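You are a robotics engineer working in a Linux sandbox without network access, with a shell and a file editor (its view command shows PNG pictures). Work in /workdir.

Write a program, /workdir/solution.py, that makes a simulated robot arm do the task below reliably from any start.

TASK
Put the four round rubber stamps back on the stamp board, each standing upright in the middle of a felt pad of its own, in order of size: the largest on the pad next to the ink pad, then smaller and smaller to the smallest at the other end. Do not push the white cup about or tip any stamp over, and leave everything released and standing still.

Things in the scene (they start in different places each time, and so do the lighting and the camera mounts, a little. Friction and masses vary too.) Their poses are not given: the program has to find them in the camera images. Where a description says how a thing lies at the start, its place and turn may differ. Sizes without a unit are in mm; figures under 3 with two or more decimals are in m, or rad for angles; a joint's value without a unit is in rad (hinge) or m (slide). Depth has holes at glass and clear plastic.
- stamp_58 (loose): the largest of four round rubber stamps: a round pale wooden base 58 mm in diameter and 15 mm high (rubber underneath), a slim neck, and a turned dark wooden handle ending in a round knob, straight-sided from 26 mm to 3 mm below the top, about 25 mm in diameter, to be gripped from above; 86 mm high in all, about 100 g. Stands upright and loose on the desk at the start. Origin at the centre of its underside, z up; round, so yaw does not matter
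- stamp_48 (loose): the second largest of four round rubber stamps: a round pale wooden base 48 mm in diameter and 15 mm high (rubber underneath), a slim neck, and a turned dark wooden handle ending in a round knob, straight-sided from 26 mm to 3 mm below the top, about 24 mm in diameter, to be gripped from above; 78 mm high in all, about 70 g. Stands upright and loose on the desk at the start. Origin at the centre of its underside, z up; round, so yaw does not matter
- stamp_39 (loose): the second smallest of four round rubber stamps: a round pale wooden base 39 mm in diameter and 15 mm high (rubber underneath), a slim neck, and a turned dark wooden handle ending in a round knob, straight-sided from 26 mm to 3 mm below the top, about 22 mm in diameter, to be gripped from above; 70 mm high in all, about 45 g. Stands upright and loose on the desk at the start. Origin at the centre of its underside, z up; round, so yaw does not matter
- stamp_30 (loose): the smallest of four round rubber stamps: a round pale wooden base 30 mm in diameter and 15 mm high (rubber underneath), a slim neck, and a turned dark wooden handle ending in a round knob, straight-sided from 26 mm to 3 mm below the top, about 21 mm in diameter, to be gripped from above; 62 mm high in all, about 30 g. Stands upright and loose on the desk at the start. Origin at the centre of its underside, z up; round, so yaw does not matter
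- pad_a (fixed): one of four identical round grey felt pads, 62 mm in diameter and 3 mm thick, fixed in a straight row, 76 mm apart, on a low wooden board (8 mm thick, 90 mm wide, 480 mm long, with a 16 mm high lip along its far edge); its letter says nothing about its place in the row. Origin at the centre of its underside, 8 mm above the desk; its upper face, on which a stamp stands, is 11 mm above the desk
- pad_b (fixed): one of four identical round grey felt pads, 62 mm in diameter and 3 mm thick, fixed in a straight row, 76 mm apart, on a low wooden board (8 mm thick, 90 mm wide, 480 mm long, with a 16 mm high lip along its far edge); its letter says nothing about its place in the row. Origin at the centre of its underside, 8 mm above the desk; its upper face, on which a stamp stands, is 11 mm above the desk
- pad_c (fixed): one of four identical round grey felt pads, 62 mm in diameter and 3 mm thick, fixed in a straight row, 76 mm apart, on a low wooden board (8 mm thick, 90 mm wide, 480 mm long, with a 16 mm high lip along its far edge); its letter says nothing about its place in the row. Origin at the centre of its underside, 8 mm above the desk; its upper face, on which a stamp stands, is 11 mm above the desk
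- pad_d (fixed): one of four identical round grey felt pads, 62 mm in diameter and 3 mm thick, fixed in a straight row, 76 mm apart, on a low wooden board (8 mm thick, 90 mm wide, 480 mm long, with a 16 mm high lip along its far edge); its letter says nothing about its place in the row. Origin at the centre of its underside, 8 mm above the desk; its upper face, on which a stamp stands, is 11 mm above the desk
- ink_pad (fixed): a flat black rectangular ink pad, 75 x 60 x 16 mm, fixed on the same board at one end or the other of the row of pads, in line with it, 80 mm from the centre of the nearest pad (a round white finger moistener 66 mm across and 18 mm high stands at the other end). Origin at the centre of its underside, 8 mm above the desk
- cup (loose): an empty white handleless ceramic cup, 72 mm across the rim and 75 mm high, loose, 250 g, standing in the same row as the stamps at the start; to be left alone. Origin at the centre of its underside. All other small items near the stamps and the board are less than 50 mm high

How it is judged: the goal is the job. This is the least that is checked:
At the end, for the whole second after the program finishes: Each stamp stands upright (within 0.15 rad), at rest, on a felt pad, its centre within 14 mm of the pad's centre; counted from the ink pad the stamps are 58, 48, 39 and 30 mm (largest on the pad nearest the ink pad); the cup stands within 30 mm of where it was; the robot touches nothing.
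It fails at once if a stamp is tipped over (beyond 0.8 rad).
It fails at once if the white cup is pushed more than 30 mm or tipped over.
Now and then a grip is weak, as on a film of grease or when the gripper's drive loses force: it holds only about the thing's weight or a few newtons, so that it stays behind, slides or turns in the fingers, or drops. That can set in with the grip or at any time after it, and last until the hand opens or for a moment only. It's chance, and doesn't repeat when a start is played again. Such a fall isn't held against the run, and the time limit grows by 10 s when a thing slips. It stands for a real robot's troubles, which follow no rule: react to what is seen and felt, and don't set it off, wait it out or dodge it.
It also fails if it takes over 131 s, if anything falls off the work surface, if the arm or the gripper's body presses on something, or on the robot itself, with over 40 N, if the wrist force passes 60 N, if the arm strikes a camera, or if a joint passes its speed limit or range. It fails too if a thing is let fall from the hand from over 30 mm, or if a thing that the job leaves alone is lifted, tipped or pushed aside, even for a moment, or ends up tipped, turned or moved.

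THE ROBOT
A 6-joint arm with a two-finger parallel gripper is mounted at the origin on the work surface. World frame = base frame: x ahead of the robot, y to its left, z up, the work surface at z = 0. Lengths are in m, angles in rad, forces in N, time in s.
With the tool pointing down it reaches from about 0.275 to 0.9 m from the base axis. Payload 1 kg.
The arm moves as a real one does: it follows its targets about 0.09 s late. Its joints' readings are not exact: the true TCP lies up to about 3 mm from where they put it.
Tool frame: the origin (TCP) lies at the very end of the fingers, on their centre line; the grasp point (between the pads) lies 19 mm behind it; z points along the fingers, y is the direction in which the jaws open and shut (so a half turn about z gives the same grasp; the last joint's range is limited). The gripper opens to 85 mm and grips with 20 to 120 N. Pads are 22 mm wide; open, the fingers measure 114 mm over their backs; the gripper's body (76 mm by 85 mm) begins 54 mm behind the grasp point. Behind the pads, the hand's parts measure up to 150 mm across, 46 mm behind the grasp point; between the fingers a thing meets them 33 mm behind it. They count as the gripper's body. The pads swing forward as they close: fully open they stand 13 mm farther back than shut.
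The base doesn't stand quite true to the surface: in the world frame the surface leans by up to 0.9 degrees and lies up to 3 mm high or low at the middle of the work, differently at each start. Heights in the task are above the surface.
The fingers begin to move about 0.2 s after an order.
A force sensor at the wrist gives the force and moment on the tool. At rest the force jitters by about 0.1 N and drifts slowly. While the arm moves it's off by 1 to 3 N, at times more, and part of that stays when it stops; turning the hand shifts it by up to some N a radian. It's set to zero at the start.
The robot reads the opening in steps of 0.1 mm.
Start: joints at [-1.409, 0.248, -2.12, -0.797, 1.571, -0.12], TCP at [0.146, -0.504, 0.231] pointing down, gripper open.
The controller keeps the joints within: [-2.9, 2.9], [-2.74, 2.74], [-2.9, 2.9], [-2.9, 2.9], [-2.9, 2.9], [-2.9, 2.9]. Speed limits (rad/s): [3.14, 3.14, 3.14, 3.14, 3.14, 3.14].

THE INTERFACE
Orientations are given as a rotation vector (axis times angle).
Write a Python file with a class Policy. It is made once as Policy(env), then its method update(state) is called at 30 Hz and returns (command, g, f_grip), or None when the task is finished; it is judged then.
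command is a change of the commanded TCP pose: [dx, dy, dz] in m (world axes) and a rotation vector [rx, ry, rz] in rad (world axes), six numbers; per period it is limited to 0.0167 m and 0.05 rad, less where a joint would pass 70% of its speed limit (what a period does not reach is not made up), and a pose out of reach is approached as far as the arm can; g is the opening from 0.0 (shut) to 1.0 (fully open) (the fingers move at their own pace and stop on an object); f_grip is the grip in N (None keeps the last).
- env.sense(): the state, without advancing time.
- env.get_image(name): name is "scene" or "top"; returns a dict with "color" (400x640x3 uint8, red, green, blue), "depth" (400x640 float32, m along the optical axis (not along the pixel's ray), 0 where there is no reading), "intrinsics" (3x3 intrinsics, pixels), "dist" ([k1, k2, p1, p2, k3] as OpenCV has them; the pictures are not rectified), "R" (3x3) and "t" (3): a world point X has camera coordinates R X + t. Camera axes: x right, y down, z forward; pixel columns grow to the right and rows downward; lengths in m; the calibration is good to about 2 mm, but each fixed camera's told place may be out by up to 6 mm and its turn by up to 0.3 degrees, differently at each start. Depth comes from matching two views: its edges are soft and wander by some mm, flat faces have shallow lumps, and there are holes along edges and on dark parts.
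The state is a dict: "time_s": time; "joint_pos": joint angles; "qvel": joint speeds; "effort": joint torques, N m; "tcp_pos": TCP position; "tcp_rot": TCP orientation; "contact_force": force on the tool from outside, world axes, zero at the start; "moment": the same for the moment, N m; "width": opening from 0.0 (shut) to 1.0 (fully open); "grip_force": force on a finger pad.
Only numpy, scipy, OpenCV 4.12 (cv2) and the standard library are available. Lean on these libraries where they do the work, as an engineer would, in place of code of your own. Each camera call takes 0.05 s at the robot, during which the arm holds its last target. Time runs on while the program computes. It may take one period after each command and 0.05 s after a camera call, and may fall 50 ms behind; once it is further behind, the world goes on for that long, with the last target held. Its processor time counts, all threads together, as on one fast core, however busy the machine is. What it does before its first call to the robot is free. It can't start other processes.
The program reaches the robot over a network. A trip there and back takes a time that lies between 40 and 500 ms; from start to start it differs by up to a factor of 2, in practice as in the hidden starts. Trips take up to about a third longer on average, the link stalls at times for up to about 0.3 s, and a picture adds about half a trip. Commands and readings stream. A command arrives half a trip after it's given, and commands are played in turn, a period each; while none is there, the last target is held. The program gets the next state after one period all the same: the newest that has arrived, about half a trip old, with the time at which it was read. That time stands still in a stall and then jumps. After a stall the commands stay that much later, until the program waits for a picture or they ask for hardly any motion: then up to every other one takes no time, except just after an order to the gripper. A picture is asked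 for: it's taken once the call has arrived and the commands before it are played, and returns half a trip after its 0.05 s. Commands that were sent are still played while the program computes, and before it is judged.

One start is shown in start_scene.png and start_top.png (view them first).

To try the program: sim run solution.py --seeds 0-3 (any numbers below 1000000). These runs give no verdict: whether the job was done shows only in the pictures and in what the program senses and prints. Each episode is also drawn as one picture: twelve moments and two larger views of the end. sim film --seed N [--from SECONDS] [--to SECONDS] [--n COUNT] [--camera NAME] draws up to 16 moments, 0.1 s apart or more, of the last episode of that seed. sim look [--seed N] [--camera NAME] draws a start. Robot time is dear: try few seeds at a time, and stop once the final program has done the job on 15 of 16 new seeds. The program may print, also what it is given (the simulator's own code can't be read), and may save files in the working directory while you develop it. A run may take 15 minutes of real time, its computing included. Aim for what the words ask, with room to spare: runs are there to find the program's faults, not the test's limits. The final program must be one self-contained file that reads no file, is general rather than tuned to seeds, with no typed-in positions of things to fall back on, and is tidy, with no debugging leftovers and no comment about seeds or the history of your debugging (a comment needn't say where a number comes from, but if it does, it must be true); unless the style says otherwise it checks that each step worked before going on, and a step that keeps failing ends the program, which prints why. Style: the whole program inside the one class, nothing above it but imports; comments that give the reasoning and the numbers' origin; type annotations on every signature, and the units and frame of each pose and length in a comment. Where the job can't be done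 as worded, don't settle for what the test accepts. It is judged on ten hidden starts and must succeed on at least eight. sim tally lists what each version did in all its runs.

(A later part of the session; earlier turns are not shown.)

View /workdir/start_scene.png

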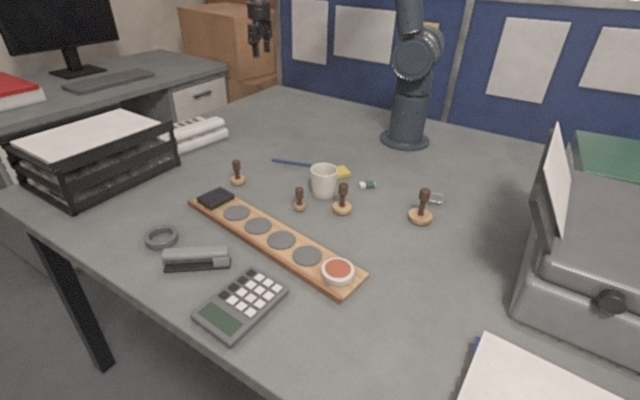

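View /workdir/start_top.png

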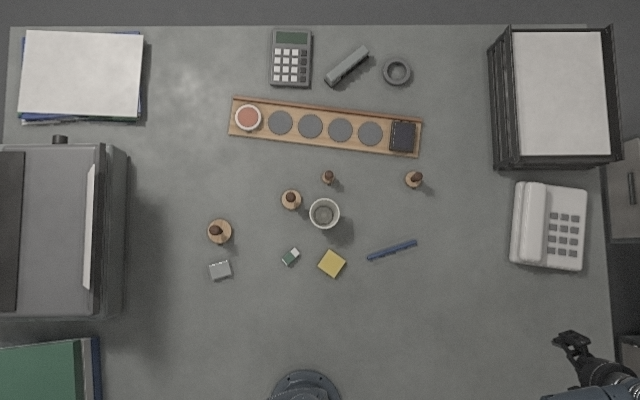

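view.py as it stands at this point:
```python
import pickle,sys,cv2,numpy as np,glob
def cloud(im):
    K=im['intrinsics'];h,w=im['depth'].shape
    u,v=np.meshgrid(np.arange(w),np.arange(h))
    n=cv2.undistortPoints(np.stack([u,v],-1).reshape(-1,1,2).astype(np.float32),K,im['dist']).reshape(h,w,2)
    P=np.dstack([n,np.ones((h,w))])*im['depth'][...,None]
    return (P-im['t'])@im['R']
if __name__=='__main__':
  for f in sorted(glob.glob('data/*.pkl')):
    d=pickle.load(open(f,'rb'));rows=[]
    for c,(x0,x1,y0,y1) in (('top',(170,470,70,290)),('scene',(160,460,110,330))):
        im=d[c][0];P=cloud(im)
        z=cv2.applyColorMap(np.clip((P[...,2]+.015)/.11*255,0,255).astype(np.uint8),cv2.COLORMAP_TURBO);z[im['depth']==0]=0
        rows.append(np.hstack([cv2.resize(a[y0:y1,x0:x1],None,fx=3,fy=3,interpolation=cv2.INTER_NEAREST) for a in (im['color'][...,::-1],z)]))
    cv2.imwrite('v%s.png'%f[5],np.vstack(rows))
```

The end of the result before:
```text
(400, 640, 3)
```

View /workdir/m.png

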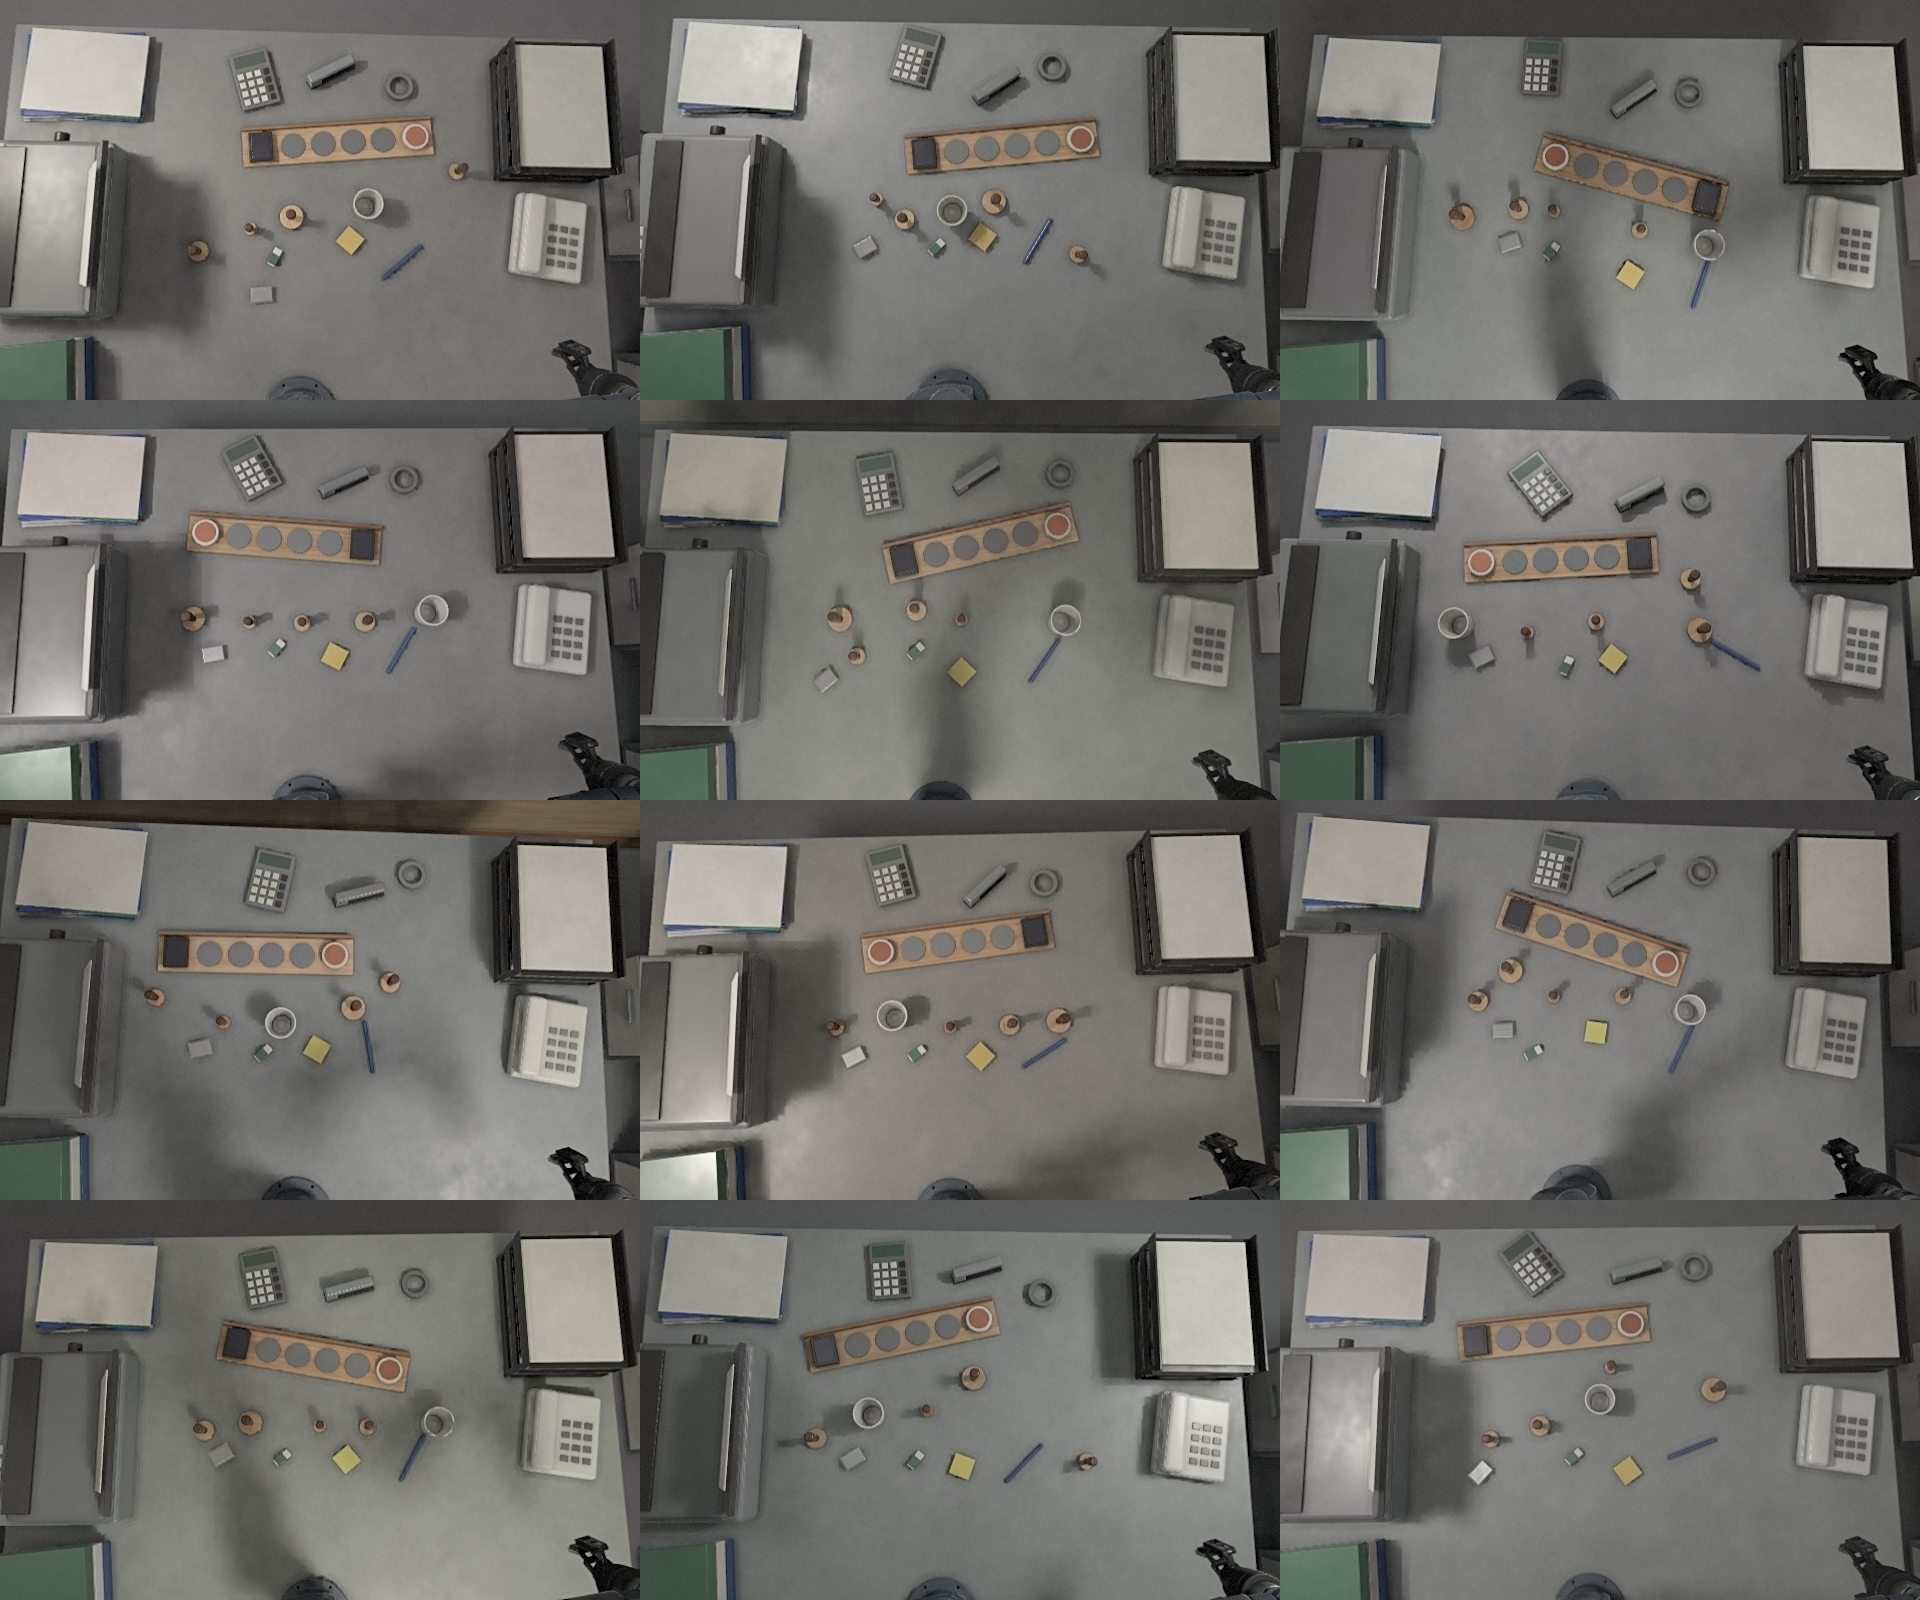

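```bash
cd /workdir; cat > a1.py <<'E'
import pickle,glob,cv2,numpy as np
from view import cloud
np.set_printoptions(precision=4,suppress=True)
for f in sorted(glob.glob('data/*.pkl')):
    d=pickle.load(open(f,'rb'))
    for c in('top','scene'):
      for im in d[c][:2]:
        P=cloud(im);m=(im['depth']>0)&(abs(P[...,0]-.5)<.3)&(abs(P[...,1])<.4)&(abs(P[...,2])<.025)
        p=P[m];A=np.c_[p[:,0]-.5,p[:,1],np.ones(len(p))];k=np.ones(len(p),bool)
        for tol in(.008,.005,.004,.004,.004):
            w=np.linalg.lstsq(A[k],p[k,2],rcond=None)[0];k=abs(A@w-p[:,2])<tol
        print(f,c,w,(A@w-p[:,2])[k].std(),-im['R'].T@im['t'])
      a,b=d[c][:2];print(' frame diff',(a['color'].astype(float)-b['color']).std(),np.median(abs(a['depth']-b['depth'])))
    im=d['top'][0];C=im['color'].astype(np.float32);C/=np.median(C[100:330,150:480].reshape(-1,3),0)
    red=(C[...,0]-C[...,1])/C.sum(2);r2=(C[...,0]-C[...,2])/C.sum(2)
    o=[cv2.applyColorMap(np.clip(x*255,0,255).astype(np.uint8),cv2.COLORMAP_TURBO)[70:290,170:470] for x in(red/.2+.1,r2/.4+.1,C.mean(2)/2)]
    cv2.imwrite('v%s.png'%f[5],cv2.resize(np.hstack(o),None,fx=2.2,fy=2.2,interpolation=0))
cv2.imwrite('m.png',np.vstack([cv2.imread('v0.png'),cv2.imread('v1.png')]))
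E
python3 a1.py
```

View /workdir/m.png

```text
data/0_889.pkl top [-0.0143  0.0037 -0.0009] 0.0019877724266990793 [ 0.3545 -0.0136  1.1929]
data/0_889.pkl top [-0.0144  0.0039 -0.001 ] 0.0019913230625514047 [ 0.3545 -0.0136  1.1929]
 frame diff 2.6070412527069786 0.0025812387
data/0_889.pkl scene [-0.0103  0.0014 -0.005 ] 0.0014671592821329546 [1.161  0.3598 0.5062]
data/0_889.pkl scene [-0.0108  0.0014 -0.0049] 0.0014991192807527753 [1.161  0.3598 0.5062]
 frame diff 3.4432701051011003 0.0021595955
data/1_887.pkl top [0.0003 0.009  0.0073] 0.0019756283796191674 [ 0.3584 -0.0346  1.1719]
data/1_887.pkl top [-0.      0.009   0.0072] 0.0019797078173161686 [ 0.3584 -0.0346  1.1719]
 frame diff 2.591027854948342 0.0024764538
data/1_887.pkl scene [-0.0033  0.0125  0.0074] 0.0015221235807285933 [1.1516 0.3784 0.5573]
data/1_887.pkl scene [-0.0037  0.0126  0.0074] 0.0015149216854522234 [1.1516 0.3784 0.5573]
 frame diff 3.211606371676425 0.002213955
/workdir/a1.py:15: RuntimeWarning: invalid value encountered in divide
  red=(C[...,0]-C[...,1])/C.sum(2);r2=(C[...,0]-C[...,2])/C.sum(2)
/workdir/a1.py:16: RuntimeWarning: invalid value encountered in cast
  o=[cv2.applyColorMap(np.clip(x*255,0,255).astype(np.uint8),cv2.COLORMAP_TURBO)[70:290,170:470] for x in(red/.2+.1,r2/.4+.1,C.mean(2)/2)]
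```

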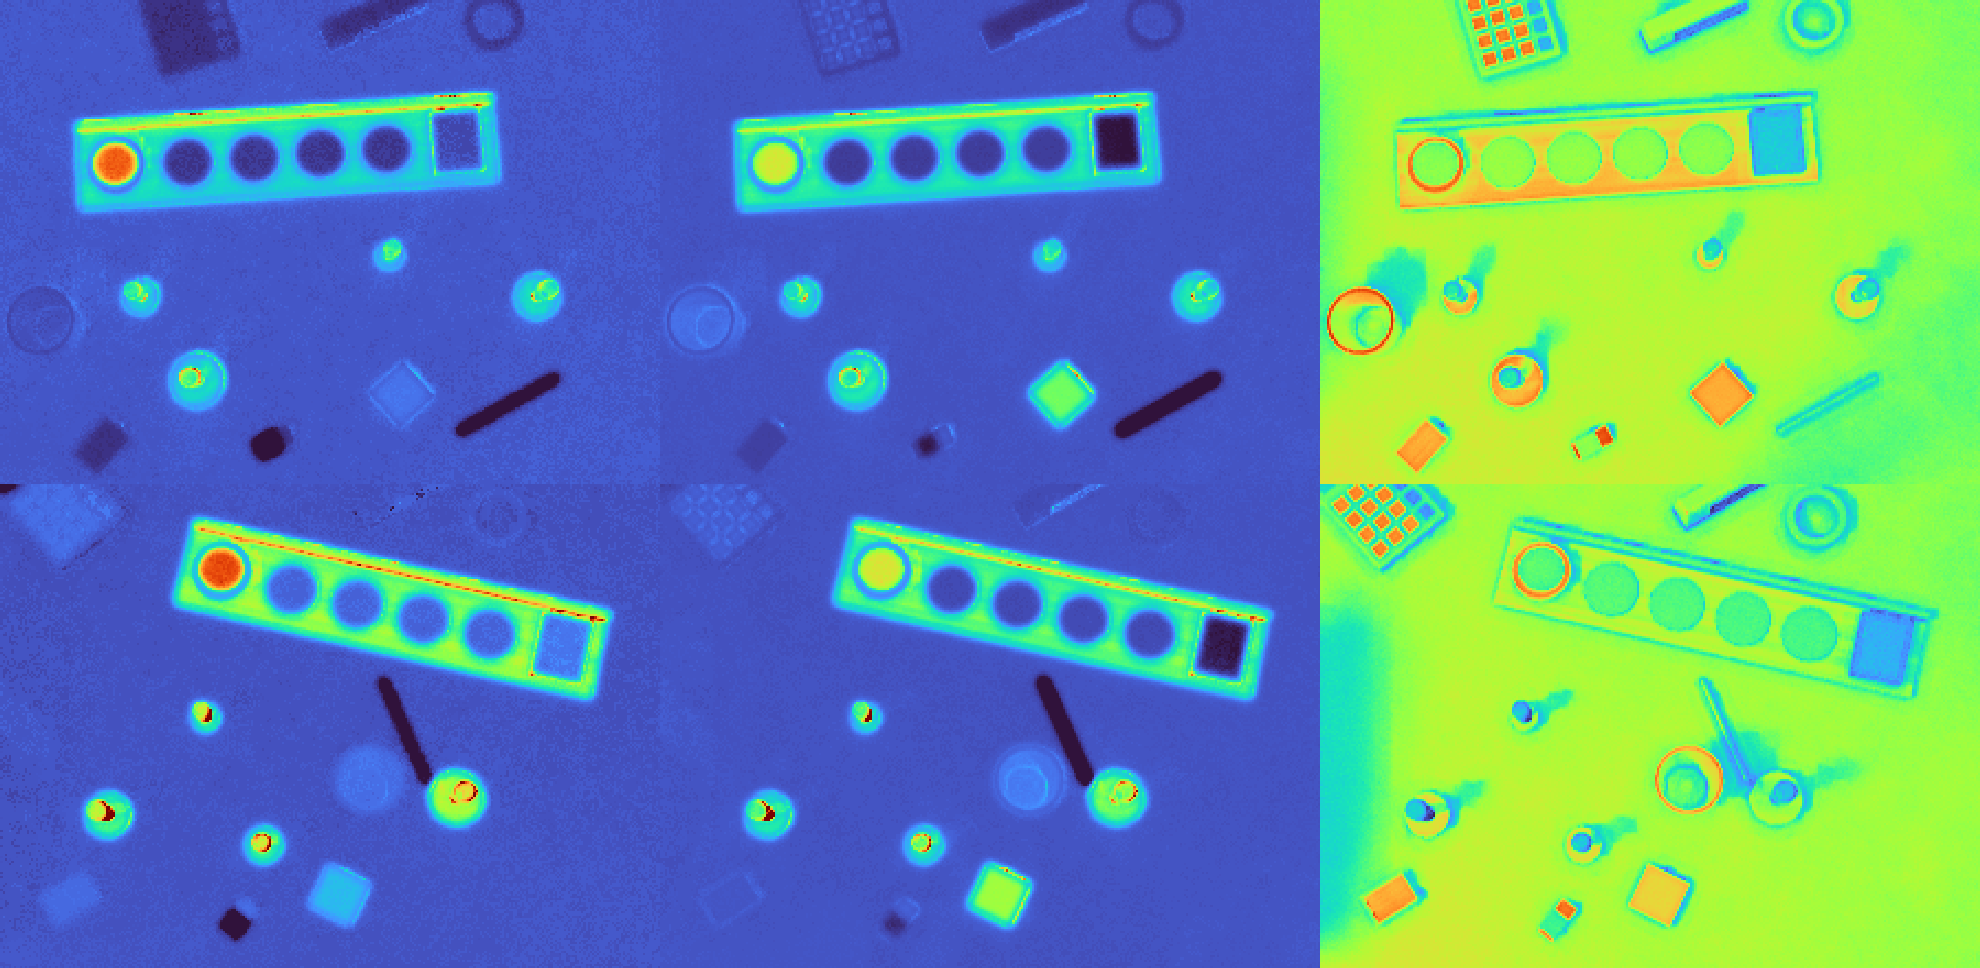

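```bash
cd /workdir; cat > solution.py <<'E'
from types import SimpleNamespace
from typing import Any, Generator, Optional

import cv2
import numpy as np
from scipy import ndimage
from scipy.optimize import linear_sum_assignment
from scipy.spatial.transform import Rotation
from skimage_placeholder import nothing
E
cat > solution.py <<'E'
from types import SimpleNamespace
from typing import Any, Generator, Optional

import cv2
import numpy as np
from scipy import ndimage, sparse
from scipy.optimize import linear_sum_assignment
from scipy.sparse.csgraph import dijkstra
from scipy.spatial import cKDTree
from scipy.spatial.transform import Rotation


class Policy:
    DT = 1 / 30
    BASE_RADIUS = np.array([0.058, 0.048, 0.039, 0.030]) / 2
    KNOB_RADIUS = np.array([0.025, 0.024, 0.022, 0.021]) / 2
    HEIGHT = np.array([0.086, 0.078, 0.070, 0.062])
    BASE_TOP = 0.015
    PAD_RADIUS, PAD_TOP, PAD_PITCH, INK_GAP = 0.031, 0.011, 0.076, 0.080
    STROKE = 0.085
    MIDDLE = np.array([0.5, 0.0, 0.0])
    WORK_HALF = np.array([0.32, 0.45])
    WOOD = 0.03
    GRIP_DEPTH = 0.030
    GRIP_FORCE = 25.0
    OPENING = 0.052
    TRAVEL_Z = 0.135
    CARRY_LIFT = 0.045
    CENTRED = 0.006

    def __init__(self, env: Any) -> None:
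        self.env = env
        self.state: dict = {}
        self.opening = self.STROKE
        self.job = self.run()

    def update(self, state: dict) -> Optional[tuple]:
        self.state = state
        try:
            return next(self.job), self.opening / self.STROKE, self.GRIP_FORCE
        except StopIteration:
            return None
        except RuntimeError as error:
            self.say(f"giving up: {error}")
            return None

    def say(self, text: str) -> None:
        print(f"{self.state['time_s']:6.1f} s  {text}")

    # ------------------------------------------------------------------ pictures
    def capture(self, camera: str, frames: int = 1) -> SimpleNamespace:
        shots = [self.env.get_image(camera) for _ in range(frames)]
        shot = shots[0]
        depths = np.array([s["depth"] for s in shots])
        depth = depths.sum(0) / np.maximum((depths > 0).sum(0), 1)
        view = SimpleNamespace(K=shot["intrinsics"], dist=shot["dist"], R=shot["R"], t=shot["t"],
                               colour=np.mean([s["color"] for s in shots], 0, dtype=np.float32))
        pixels = np.indices(depth.shape)[::-1].reshape(2, -1).T
        rays = self.rays(view, pixels).reshape(*depth.shape, 3)
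        view.cloud = rays * np.where(depth > 0, depth, np.nan)[..., None] - view.t @ view.R
        return view

    @staticmethod
    def rays(view: SimpleNamespace, pixels: np.ndarray) -> np.ndarray:
        flat = cv2.undistortPoints(np.float32(pixels).reshape(-1, 1, 2), view.K, view.dist)[:, 0]
        return np.c_[flat, np.ones(len(flat))] @ view.R

    def lift_to(self, view: SimpleNamespace, pixels: np.ndarray, z: float) -> np.ndarray:
        eye, rays = -view.t @ view.R, self.rays(view, pixels)
        return (eye + rays * (z - eye[2]) / rays[:, 2:])[:, :2]

    @staticmethod
    def project(view: SimpleNamespace, points: np.ndarray) -> np.ndarray:
        points = np.array(points, float).reshape(-1, 3)
        return cv2.projectPoints(points, cv2.Rodrigues(view.R)[0], view.t, view.K, view.dist)[0][:, 0]

    @staticmethod
    def sample(image: np.ndarray, pixels: np.ndarray) -> np.ndarray:
        return ndimage.map_coordinates(image, [pixels[..., 1], pixels[..., 0]], order=1, mode="nearest")

    def fit_desk(self, view: SimpleNamespace) -> np.ndarray:
        points = view.cloud[::3, ::3].reshape(-1, 3) - self.MIDDLE
        points = points[(np.abs(points) < [*self.WORK_HALF, 0.025]).all(1)]
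        if len(points) < 1000:
            raise RuntimeError("the desk is not in view")
        terms = np.c_[points[:, :2], np.ones(len(points))]
        keep = np.ones(len(points), bool)
        for band in (0.008, 0.005, 0.004, 0.004, 0.004, 0.004):
            plane = np.linalg.lstsq(terms[keep], points[keep, 2], rcond=None)[0]
            keep = np.abs(terms @ plane - points[:, 2]) < band
        return plane

    def desk_pose(self, plane: np.ndarray) -> tuple[Rotation, np.ndarray]:
        lean = Rotation.from_rotvec([plane[1], -plane[0], 0])
        return lean, self.MIDDLE + [0, 0, plane[2]] - lean.apply(self.MIDDLE)

    def look(self, frames: int = 1) -> SimpleNamespace:
        view = self.capture("top", frames)
        lean, origin = self.desk_pose(self.top_plane)
        view.cloud = (view.cloud - origin) @ lean.as_matrix()
        view.R, view.t = view.R @ lean.as_matrix(), view.R @ origin + view.t
        rows, columns = view.colour.shape[:2]
        pixels = np.indices((rows, columns))[::-1].reshape(2, -1).T
        view.ground = self.lift_to(view, pixels, 0.0).reshape(rows, columns, 2)
        view.work = (np.abs(view.ground - self.MIDDLE[:2]) < self.WORK_HALF).all(2)
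        bare = view.work & (np.abs(view.cloud[..., 2]) < 0.003)
        colour = view.colour / np.median(view.colour[bare], axis=0)
        view.grey = colour @ np.float32([0.299, 0.587, 0.114])
        view.chroma = colour[..., 0] - colour[..., 1]
        view.wood = view.chroma > self.WOOD * (3 * cv2.blur(view.grey, (3, 3)) + 0.1)
        view.edges = np.gradient(np.log(view.grey + 0.1))[::-1]
        return view

    # ------------------------------------------------------------------ finding things
    def find_pads(self, view: SimpleNamespace) -> np.ndarray:
        scale = np.linalg.norm(np.diff(self.project(view, [self.MIDDLE, self.MIDDLE + [0, 0.1, 0]]), axis=0)) / 0.1
        radius = np.hypot(*(np.indices((41, 41)) - 20)) / scale
        disc = radius < self.PAD_RADIUS - 0.003
        ring = np.abs(radius - self.PAD_RADIUS - 0.006) < 0.004
        response = cv2.filter2D(np.float32(view.wood), -1, ring / ring.sum() - disc / disc.sum()) * view.work
        response = cv2.GaussianBlur(response, (0, 0), 1.0)
        peaks = np.argwhere((response == ndimage.maximum_filter(response, 21)) & (response > 0.4))
        felt = cv2.blur(view.grey, (9, 9))[tuple(peaks.T)]
        peaks = peaks[felt > 0.7 * np.median(felt)] if len(peaks) else peaks
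        peaks = peaks[np.argsort(-response[tuple(peaks.T)])[:4], ::-1]
        if len(peaks) < 4:
            raise RuntimeError("the four felt pads were not found")
        edges = np.gradient(view.chroma)[::-1]
        centres = []
        for guess in self.lift_to(view, peaks, self.PAD_TOP):
            rim = self.outline(view, self.circle([*guess, self.PAD_TOP], self.PAD_RADIUS))
            centres.append(self.align(view, [*guess, self.PAD_TOP], [(edges, rim, 10.0)])[0])
        middle = np.mean(centres, 0)
        along = np.linalg.svd(centres - middle)[2][0]
        ends = [[*(middle + side * along * (1.5 * self.PAD_PITCH + self.INK_GAP)), 0.024] for side in (1, -1)]
        shade = self.sample(cv2.blur(view.grey, (15, 15)), self.project(view, ends))
        pads = middle + np.outer([1.5, 0.5, -0.5, -1.5], along) * self.PAD_PITCH * np.sign(shade[1] - shade[0])
        self.dbg = (shade, np.sort((centres - middle) @ along), felt)
        if cKDTree(centres).query(pads)[0].max() > 0.004 or shade.min() > 0.85 * shade.max():
            raise RuntimeError("the pads and the ink pad do not look as described")
        return pads

    @staticmethod
    def circle(centre: np.ndarray, radius: float, axis: tuple = (0, 0, 1)) -> np.ndarray:
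        angle = np.linspace(0, 2 * np.pi, 32, endpoint=False)
        return centre + radius * np.c_[np.cos(angle), np.sin(angle)] @ np.linalg.svd([axis])[2][1:]

    def outline(self, view: SimpleNamespace, points: np.ndarray,
                hidden_by: Optional[np.ndarray] = None) -> tuple[np.ndarray, np.ndarray]:
        hull = cv2.convexHull(np.float32(self.project(view, points)))[:, 0]
        hull = np.vstack([hull, hull[:1]])
        length = np.r_[0, np.cumsum(np.linalg.norm(np.diff(hull, axis=0), axis=1))]
        at = np.linspace(0, length[-1], 32, endpoint=False)
        pixels = np.c_[np.interp(at, length, hull[:, 0]), np.interp(at, length, hull[:, 1])]
        tangent = np.roll(pixels, -1, 0) - np.roll(pixels, 1, 0)
        normals = tangent[:, ::-1] * [1, -1] / np.linalg.norm(tangent, axis=1, keepdims=True)
        if hidden_by is not None:
            seen = [cv2.pointPolygonTest(np.float32(hidden_by), tuple(p), True) < -1 for p in pixels]
            pixels, normals = pixels[seen], normals[seen]
        return pixels, normals

    def align(self, view: SimpleNamespace, anchor: np.ndarray, parts: list) -> tuple[np.ndarray, float]:
        best = np.zeros(2)
        for step, count in ((0.7, 13), (0.15, 9)):
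            shifts = best + (np.indices((count, count)).reshape(2, -1).T - count // 2) * step
            score = 0
            for (across, down), (pixels, normals), gain in parts:
                at = pixels + shifts[:, None]
                rise = self.sample(across, at) * normals[:, 0] + self.sample(down, at) * normals[:, 1]
                score = score + np.tanh(gain * rise).mean(1) / len(parts)
            best = shifts[score.argmax()]
        return self.lift_to(view, self.project(view, anchor) + best, anchor[2])[0], score.max()

    def fit_stamp(self, view: SimpleNamespace, pixel: np.ndarray, stamp: int) -> SimpleNamespace:
        top = self.HEIGHT[stamp]
        xy = self.lift_to(view, pixel, top - 0.012)[0]
        floor = self.floor_at(xy)
        xy = self.lift_to(view, pixel, floor + top - 0.012)[0]
        knob = self.outline(view, [self.circle([*xy, floor + top - below], self.KNOB_RADIUS[stamp])
                                   for below in (0.003, 0.026)])
        base = self.outline(view, self.circle([*xy, floor + self.BASE_TOP], self.BASE_RADIUS[stamp]), knob[0])
        xy, score = self.align(view, [*xy, floor + top / 2], [(view.edges, knob, 4.0), (view.edges, base, -5.0)])
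        return SimpleNamespace(xy=xy, floor=floor, score=score)

    def floor_at(self, xy: np.ndarray) -> float:
        along = (self.pads[0] - self.pads[3]) / (3 * self.PAD_PITCH)
        offset = xy - self.pads.mean(0)
        on_board = abs(offset @ along) < 0.24 and abs(offset @ [-along[1], along[0]]) < 0.045
        return self.PAD_TOP if on_board else 0.0

    def find_stamps(self, view: SimpleNamespace) -> dict[int, SimpleNamespace]:
        height = view.cloud[..., 2]
        tall = view.work & view.wood & ~(height < 0.038)
        labels, count = ndimage.label(ndimage.binary_opening(tall, np.ones((3, 3))))
        fits, tops = [], []
        for label in range(1, count + 1):
            blob = np.argwhere(labels == label)
            if 20 < len(blob) < 300:
                fits.append([self.fit_stamp(view, blob.mean(0)[::-1], stamp) for stamp in range(4)])
                tops.append((len(blob), np.nanpercentile(height[labels == label], 90)))
        scores = np.array([[fit.score for fit in row] for row in fits]).reshape(-1, 4)
        self.dbg = (scores, tops)
        return {int(stamp): fits[blob][stamp] for blob, stamp in zip(*linear_sum_assignment(-scores))
                if scores[blob, stamp] > 0.25}

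    def find_fingertips(self, view: SimpleNamespace, before: SimpleNamespace,
                        tip: np.ndarray, turn: Rotation) -> np.ndarray:
        return None

    # ------------------------------------------------------------------ motion
    def tcp(self) -> np.ndarray:
        return self.lean.inv().apply(self.state["tcp_pos"] - self.origin)

    def gap(self) -> float:
        return self.state["width"] * self.STROKE

    @staticmethod
    def down(yaw: float, tilt: float = 0.0) -> Rotation:
        return Rotation.from_euler("ZYX", [yaw, -tilt, np.pi])

    def step(self, position: np.ndarray, turn: Rotation) -> np.ndarray:
        command = np.r_[position - self.position, (turn * self.turn.inv()).as_rotvec()]
        self.position, self.turn = np.array(position), turn
        return self.lean.apply(command.reshape(2, 3)).ravel()

    def wait(self, seconds: float) -> Generator:
        for _ in range(round(seconds / self.DT)):
            yield np.zeros(6)

    def follow(self, path: np.ndarray, turn: Optional[Rotation], speed: float) -> Generator:
        path = np.vstack([self.position, path])
        length = np.r_[0, np.cumsum(np.linalg.norm(np.diff(path, axis=0), axis=1) + 1e-9)]
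        start = self.turn
        swing = np.zeros(3) if turn is None else (turn * start.inv()).as_rotvec()
        cruise = max(length[-1] / speed, np.linalg.norm(swing) / 1.1, 0.1)
        rate = np.convolve(np.ones(int(np.ceil(cruise / self.DT))), np.hanning(14))
        for share in np.cumsum(rate)[1:-1] / rate.sum():
            position = [np.interp(share * length[-1], length, axis) for axis in path.T]
            yield self.step(np.array(position), Rotation.from_rotvec(share * swing) * start)

    def travel(self, goal: np.ndarray, turn: Rotation) -> Generator:
        polar = [[np.hypot(p[0], p[1]), np.arctan2(p[1], p[0]), p[2]] for p in (self.position, goal)]
        radius, bearing, z = np.linspace(*polar, 30).T
        yield from self.follow(np.c_[radius * np.cos(bearing), radius * np.sin(bearing), z], turn, 0.38)

    def rise_to(self, z: float, speed: float) -> Generator:
        yield from self.follow([[*self.position[:2], z]], None, speed)

    def settle(self) -> Generator:
        for _ in range(60):
            if np.linalg.norm(self.tcp() - self.position) < 0.004 and np.abs(self.state["qvel"]).max() < 0.015:
                break
            yield np.zeros(6)
        turn = self.lean.inv() * Rotation.from_rotvec(self.state["tcp_rot"])
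        self.say(f"settle {(self.tcp() - self.position) * 1000} {(turn * self.turn.inv()).as_rotvec()}")

    def obstacles(self, view: SimpleNamespace, xy: np.ndarray, radius: float) -> np.ndarray:
        height = cv2.medianBlur(np.float32(np.nan_to_num(view.cloud[..., 2])), 3)
        points = view.cloud[(height > 0.007) & (view.cloud[..., 2] > 0.007)]
        return points[np.linalg.norm(points[:, :2] - xy, axis=1) > radius]

    def choose_yaw(self, points: np.ndarray, tip: np.ndarray, liked: float) -> float:
        near = points[np.linalg.norm(points[:, :2] - tip[:2], axis=1) < 0.14] - tip
        near = near[near[:, 2] > -0.012]
        half_x = np.interp(near[:, 2], [0.025, 0.060], [0.014, 0.040])
        half_y = np.interp(near[:, 2], [0.015, 0.055], [self.OPENING / 2 + 0.015, 0.075])
        yaws = np.arctan2(tip[1], tip[0]) + np.linspace(-np.pi / 2, np.pi / 2, 25)
        merit = []
        for yaw in yaws:
            x, y = np.abs(near[:, :2] @ [[np.cos(yaw), -np.sin(yaw)], [np.sin(yaw), np.cos(yaw)]]).T
            merit.append(np.maximum(x - half_x, y - half_y).min(initial=0.035) - 0.004 * abs(yaw - liked))
        return yaws[np.argmax(merit)]

    def plan_carry(self, points: np.ndarray, start: np.ndarray, goal: np.ndarray,
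                   radius: float) -> tuple[np.ndarray, float]:
        cell = 0.008
        xs, ys = (np.arange(m - h, m + h, cell) for m, h in zip(self.MIDDLE, self.WORK_HALF))
        grid = np.stack(np.meshgrid(xs, ys, indexing="ij"), -1).reshape(-1, 2)
        cost = np.where(np.linalg.norm(grid, axis=1) < 0.30, 1000.0, 1.0)
        for above, margin, weight in ((0.0, 0.010, 2.0), (0.018, 0.015, 5.0), (0.032, 0.030, 60.0)):
            distance = cKDTree(points[points[:, 2] > above, :2]).query(grid, distance_upper_bound=0.07)[0]
            cost += weight * np.clip(1 - (distance - radius) / margin, 0, 2) ** 2
        index = np.arange(len(grid)).reshape(len(xs), len(ys))
        pairs = [(index[:-1], index[1:]), (index[:, :-1], index[:, 1:]),
                 (index[:-1, :-1], index[1:, 1:]), (index[:-1, 1:], index[1:, :-1])]
        a, b = (np.concatenate([pair[k].ravel() for pair in pairs]) for k in (0, 1))
        weights = (cost[a] + cost[b]) * np.linalg.norm(grid[a] - grid[b], axis=1)
        first, last = cKDTree(grid).query([start, goal])[1]
        graph = sparse.csr_matrix((weights, (a, b)), shape=(len(grid), len(grid)))
        previous = dijkstra(graph, directed=False, indices=last, return_predecessors=True)[1]
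        route = [first]
        while route[-1] != last:
            route.append(previous[route[-1]])
        path = np.pad(np.vstack([start, grid[route[1:-1]], goal]), ((8, 8), (0, 0)), mode="edge")
        path = ndimage.gaussian_filter1d(path, 2.0, axis=0, mode="nearest")
        beneath = cKDTree(path).query(points[:, :2], distance_upper_bound=radius + 0.010)[0] < np.inf
        return path, max(self.CARRY_LIFT, points[beneath, 2].max(initial=0) + 0.018)

    # ------------------------------------------------------------------ the job
    def holding(self, stamp: int) -> bool:
        return abs(self.gap() - 2 * self.KNOB_RADIUS[stamp]) < 0.005

    def while_holding(self, motion: Generator, stamp: int) -> Generator:
        for command in motion:
            yield command
            if not self.holding(stamp):
                return False
        return True

    def grip(self) -> Generator:
        self.opening = 0.0
        gaps = []
        while len(gaps) < 90:
            yield np.zeros(6)
            gaps.append((self.state["time_s"], self.gap()))
            recent = [gap for time, gap in gaps if time > gaps[-1][0] - 0.2]
            if self.gap() < 0.035 and len(set(gaps)) > 6 and np.ptp(recent) < 0.0003 and gaps[-1][0] != gaps[-2][0]:
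                break

    def release(self) -> Generator:
        self.opening = self.OPENING
        for _ in range(90):
            yield np.zeros(6)
            if self.gap() > self.OPENING - 0.008:
                return
        raise RuntimeError("the fingers do not open")

    def set_down(self, seat: float) -> Generator:
        yield from self.rise_to(seat + 0.008, 0.06)
        yield from self.settle()
        rest = self.state["contact_force"][2]
        while self.position[2] > seat - 0.004:
            yield self.step(self.position - [0, 0, 0.007 * self.DT], self.turn)
            if self.state["contact_force"][2] - rest > 3.0:
                self.say(f"touch {(self.tcp()[2] - seat) * 1000:.1f}")
                break

    def move_stamp(self, view: SimpleNamespace, stamp: int, found: SimpleNamespace) -> Generator:
        reach = self.HEIGHT[stamp] - self.GRIP_DEPTH
        pad = self.pads[stamp]
        points = self.obstacles(view, found.xy, self.BASE_RADIUS[stamp] + 0.008)
        grasp = np.r_[found.xy, found.floor + reach]
        seat = np.r_[pad, self.PAD_TOP + reach]
        pick_yaw = self.choose_yaw(points, grasp, np.arctan2(*(found.xy + pad)[::-1]))
        place_yaw = self.choose_yaw(points, seat, pick_yaw)
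        path, lift = self.plan_carry(points, found.xy, pad, self.BASE_RADIUS[stamp])
        self.say(f"stamp {stamp} yaw {pick_yaw:.2f} {place_yaw:.2f} lift {lift:.3f}")
        self.opening = self.OPENING
        yield from self.travel([*found.xy, self.TRAVEL_Z], self.down(pick_yaw))
        yield from self.rise_to(grasp[2], 0.15)
        yield from self.settle()
        self.snap("around")
        yield from self.grip()
        self.snap("grip")
        held = self.holding(stamp)
        held = held and (yield from self.while_holding(self.rise_to(lift + reach, 0.08), stamp))
        carry = self.follow(np.c_[path, np.full(len(path), lift + reach)], self.down(place_yaw), 0.15)
        held = held and (yield from self.while_holding(carry, stamp))
        if held:
            yield from self.settle()
            self.snap("hang")
            held = yield from self.while_holding(self.set_down(seat[2]), stamp)
        self.say(f"held {held}")
        yield from self.release()
        yield from self.rise_to(self.TRAVEL_Z, 0.15)

    def snap(self, tag: str) -> None:
        pass

    def park(self) -> Generator:
        side = np.sign(self.position[1])
        yield from self.travel([0.23, 0.22 * side, 0.15], self.down(0.3 * side))

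    def run(self) -> Generator:
        self.top_plane = self.fit_desk(self.capture("top"))
        plane = (self.top_plane + self.fit_desk(self.capture("scene"))) * [1 / 2, 1 / 2, 1 / 3]
        self.lean, self.origin = self.desk_pose(plane)
        view = self.look(2)
        self.pads = self.find_pads(view)
        yield np.zeros(6)
        self.position = self.tcp()
        self.turn = self.lean.inv() * Rotation.from_rotvec(self.state["tcp_rot"])
        self.opening = 0.0
        yield from self.travel([0.5, -0.08, 0.15], self.down(0.0, 0.7))
        yield from self.settle()
        self.snap("cal")
        for attempt in range(7):
            stamps = self.find_stamps(view)
            self.say(" ".join(f"{k}: {(s.xy - self.pads[k]) * 1000} {s.score:.2f}" for k, s in sorted(stamps.items())))
            todo = [k for k in sorted(stamps) if np.linalg.norm(stamps[k].xy - self.pads[k]) > 0.012]
            if not todo:
                return
            yield from self.move_stamp(view, todo[0], stamps[todo[0]])
            yield from self.park()
            view = self.look()
E
cat > off.py <<'E'
import pickle,glob,cv2,numpy as np,time,sys
from solution import Policy
np.set_printoptions(precision=3,suppress=True,linewidth=150)
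class Env:
    def __init__(s,d): s.d=d;s.i=0
    def get_image(s,c): s.i+=1;return s.d[c][s.i%len(s.d[c])]
if __name__=='__main__':
  out=[]
  for f in sorted(glob.glob('data/*.pkl')):
    d=pickle.load(open(f,'rb'));p=Policy(Env(d));t=time.process_time()
    p.top_plane=p.fit_desk(p.capture('top'));v=p.look(2);print('t',time.process_time()-t)
    p.pads=p.find_pads(v);print(p.pads,p.dbg[0],p.dbg[1]*1000,p.dbg[2])
    S=p.find_stamps(v);print(*p.dbg,sep='\n');print('t',time.process_time()-t)
    I=cv2.resize(v.colour[...,::-1].astype(np.uint8),None,fx=4,fy=4,interpolation=cv2.INTER_CUBIC)
    def dr(P,c):
        for q in p.project(v,P): cv2.circle(I,tuple(int(x) for x in q*4+2),1,c,-1)
    for q in p.pads: dr(p.circle([*q,.011],.031),(0,255,0))
    for k,s in S.items():
        dr(p.circle([*s.xy,.015],p.BASE_RADIUS[k]),(255,0,0));dr(p.circle([*s.xy,p.HEIGHT[k]-.003],p.KNOB_RADIUS[k]),(0,255,255))
        pts=p.obstacles(v,s.xy,p.BASE_RADIUS[k]+.008);path,l=p.plan_carry(pts,s.xy,p.pads[k],p.BASE_RADIUS[k]);print(k,l,p.choose_yaw(pts,np.r_[s.xy,.04],0))
        dr(np.c_[path,0*path[:,0]],(0,0,255))
    print('t',time.process_time()-t)
    out.append(I[300:1100,600:2000])
  cv2.imwrite('m.png',np.vstack(out))
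E
OMP_NUM_THREADS=1 python3 off.py
```

View /workdir/m.png

```text
t 0.683598838
[[ 0.66  -0.094]
 [ 0.656 -0.018]
 [ 0.653  0.058]
 [ 0.649  0.134]] [0.556 0.963] [-113.754  -38.703   39.088  113.369] [0.553 0.955 0.967 0.976 0.979]
[[0.155 0.174 0.247 0.736]
 [0.256 0.67  0.403 0.275]
 [0.195 0.257 0.755 0.452]
 [0.853 0.496 0.371 0.265]]
[(52, np.float64(0.06071699498310273)), (90, np.float64(0.07648371825920272)), (64, np.float64(0.06785504565812212)), (110, np.float64(0.08561395101295569))]
t 0.8806759359999998
3 0.045 -0.043529477479042206
1 0.045 0.03649824272345914
2 0.045 -0.6898124977359064
0 0.045 0.035464233975492754
t 1.668558259
t 0.823435769
[[ 0.66  -0.219]
 [ 0.677 -0.145]
 [ 0.695 -0.072]
 [ 0.713  0.002]] [0.854 0.463] [-113.355  -37.951   37.662  113.645] [0.837 0.827 0.808 0.8   0.464]
[[0.184 0.195 0.246 0.721]
 [0.742 0.4   0.324 0.182]
 [0.259 0.787 0.564 0.36 ]
 [0.176 0.224 0.754 0.498]]
[(51, np.float64(0.05930236774920805)), (115, np.float64(0.08449398116775539)), (128, np.float64(0.07632293092585775)), (69, np.float64(0.06858474270987083))]
t 0.9806178429999997
3 0.045 0.03842037537276105
0 0.045 0.9522592706510363
1 0.045 0.019294931899093315
2 0.045 -0.05404370906035316
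t 1.6131537879999995
```

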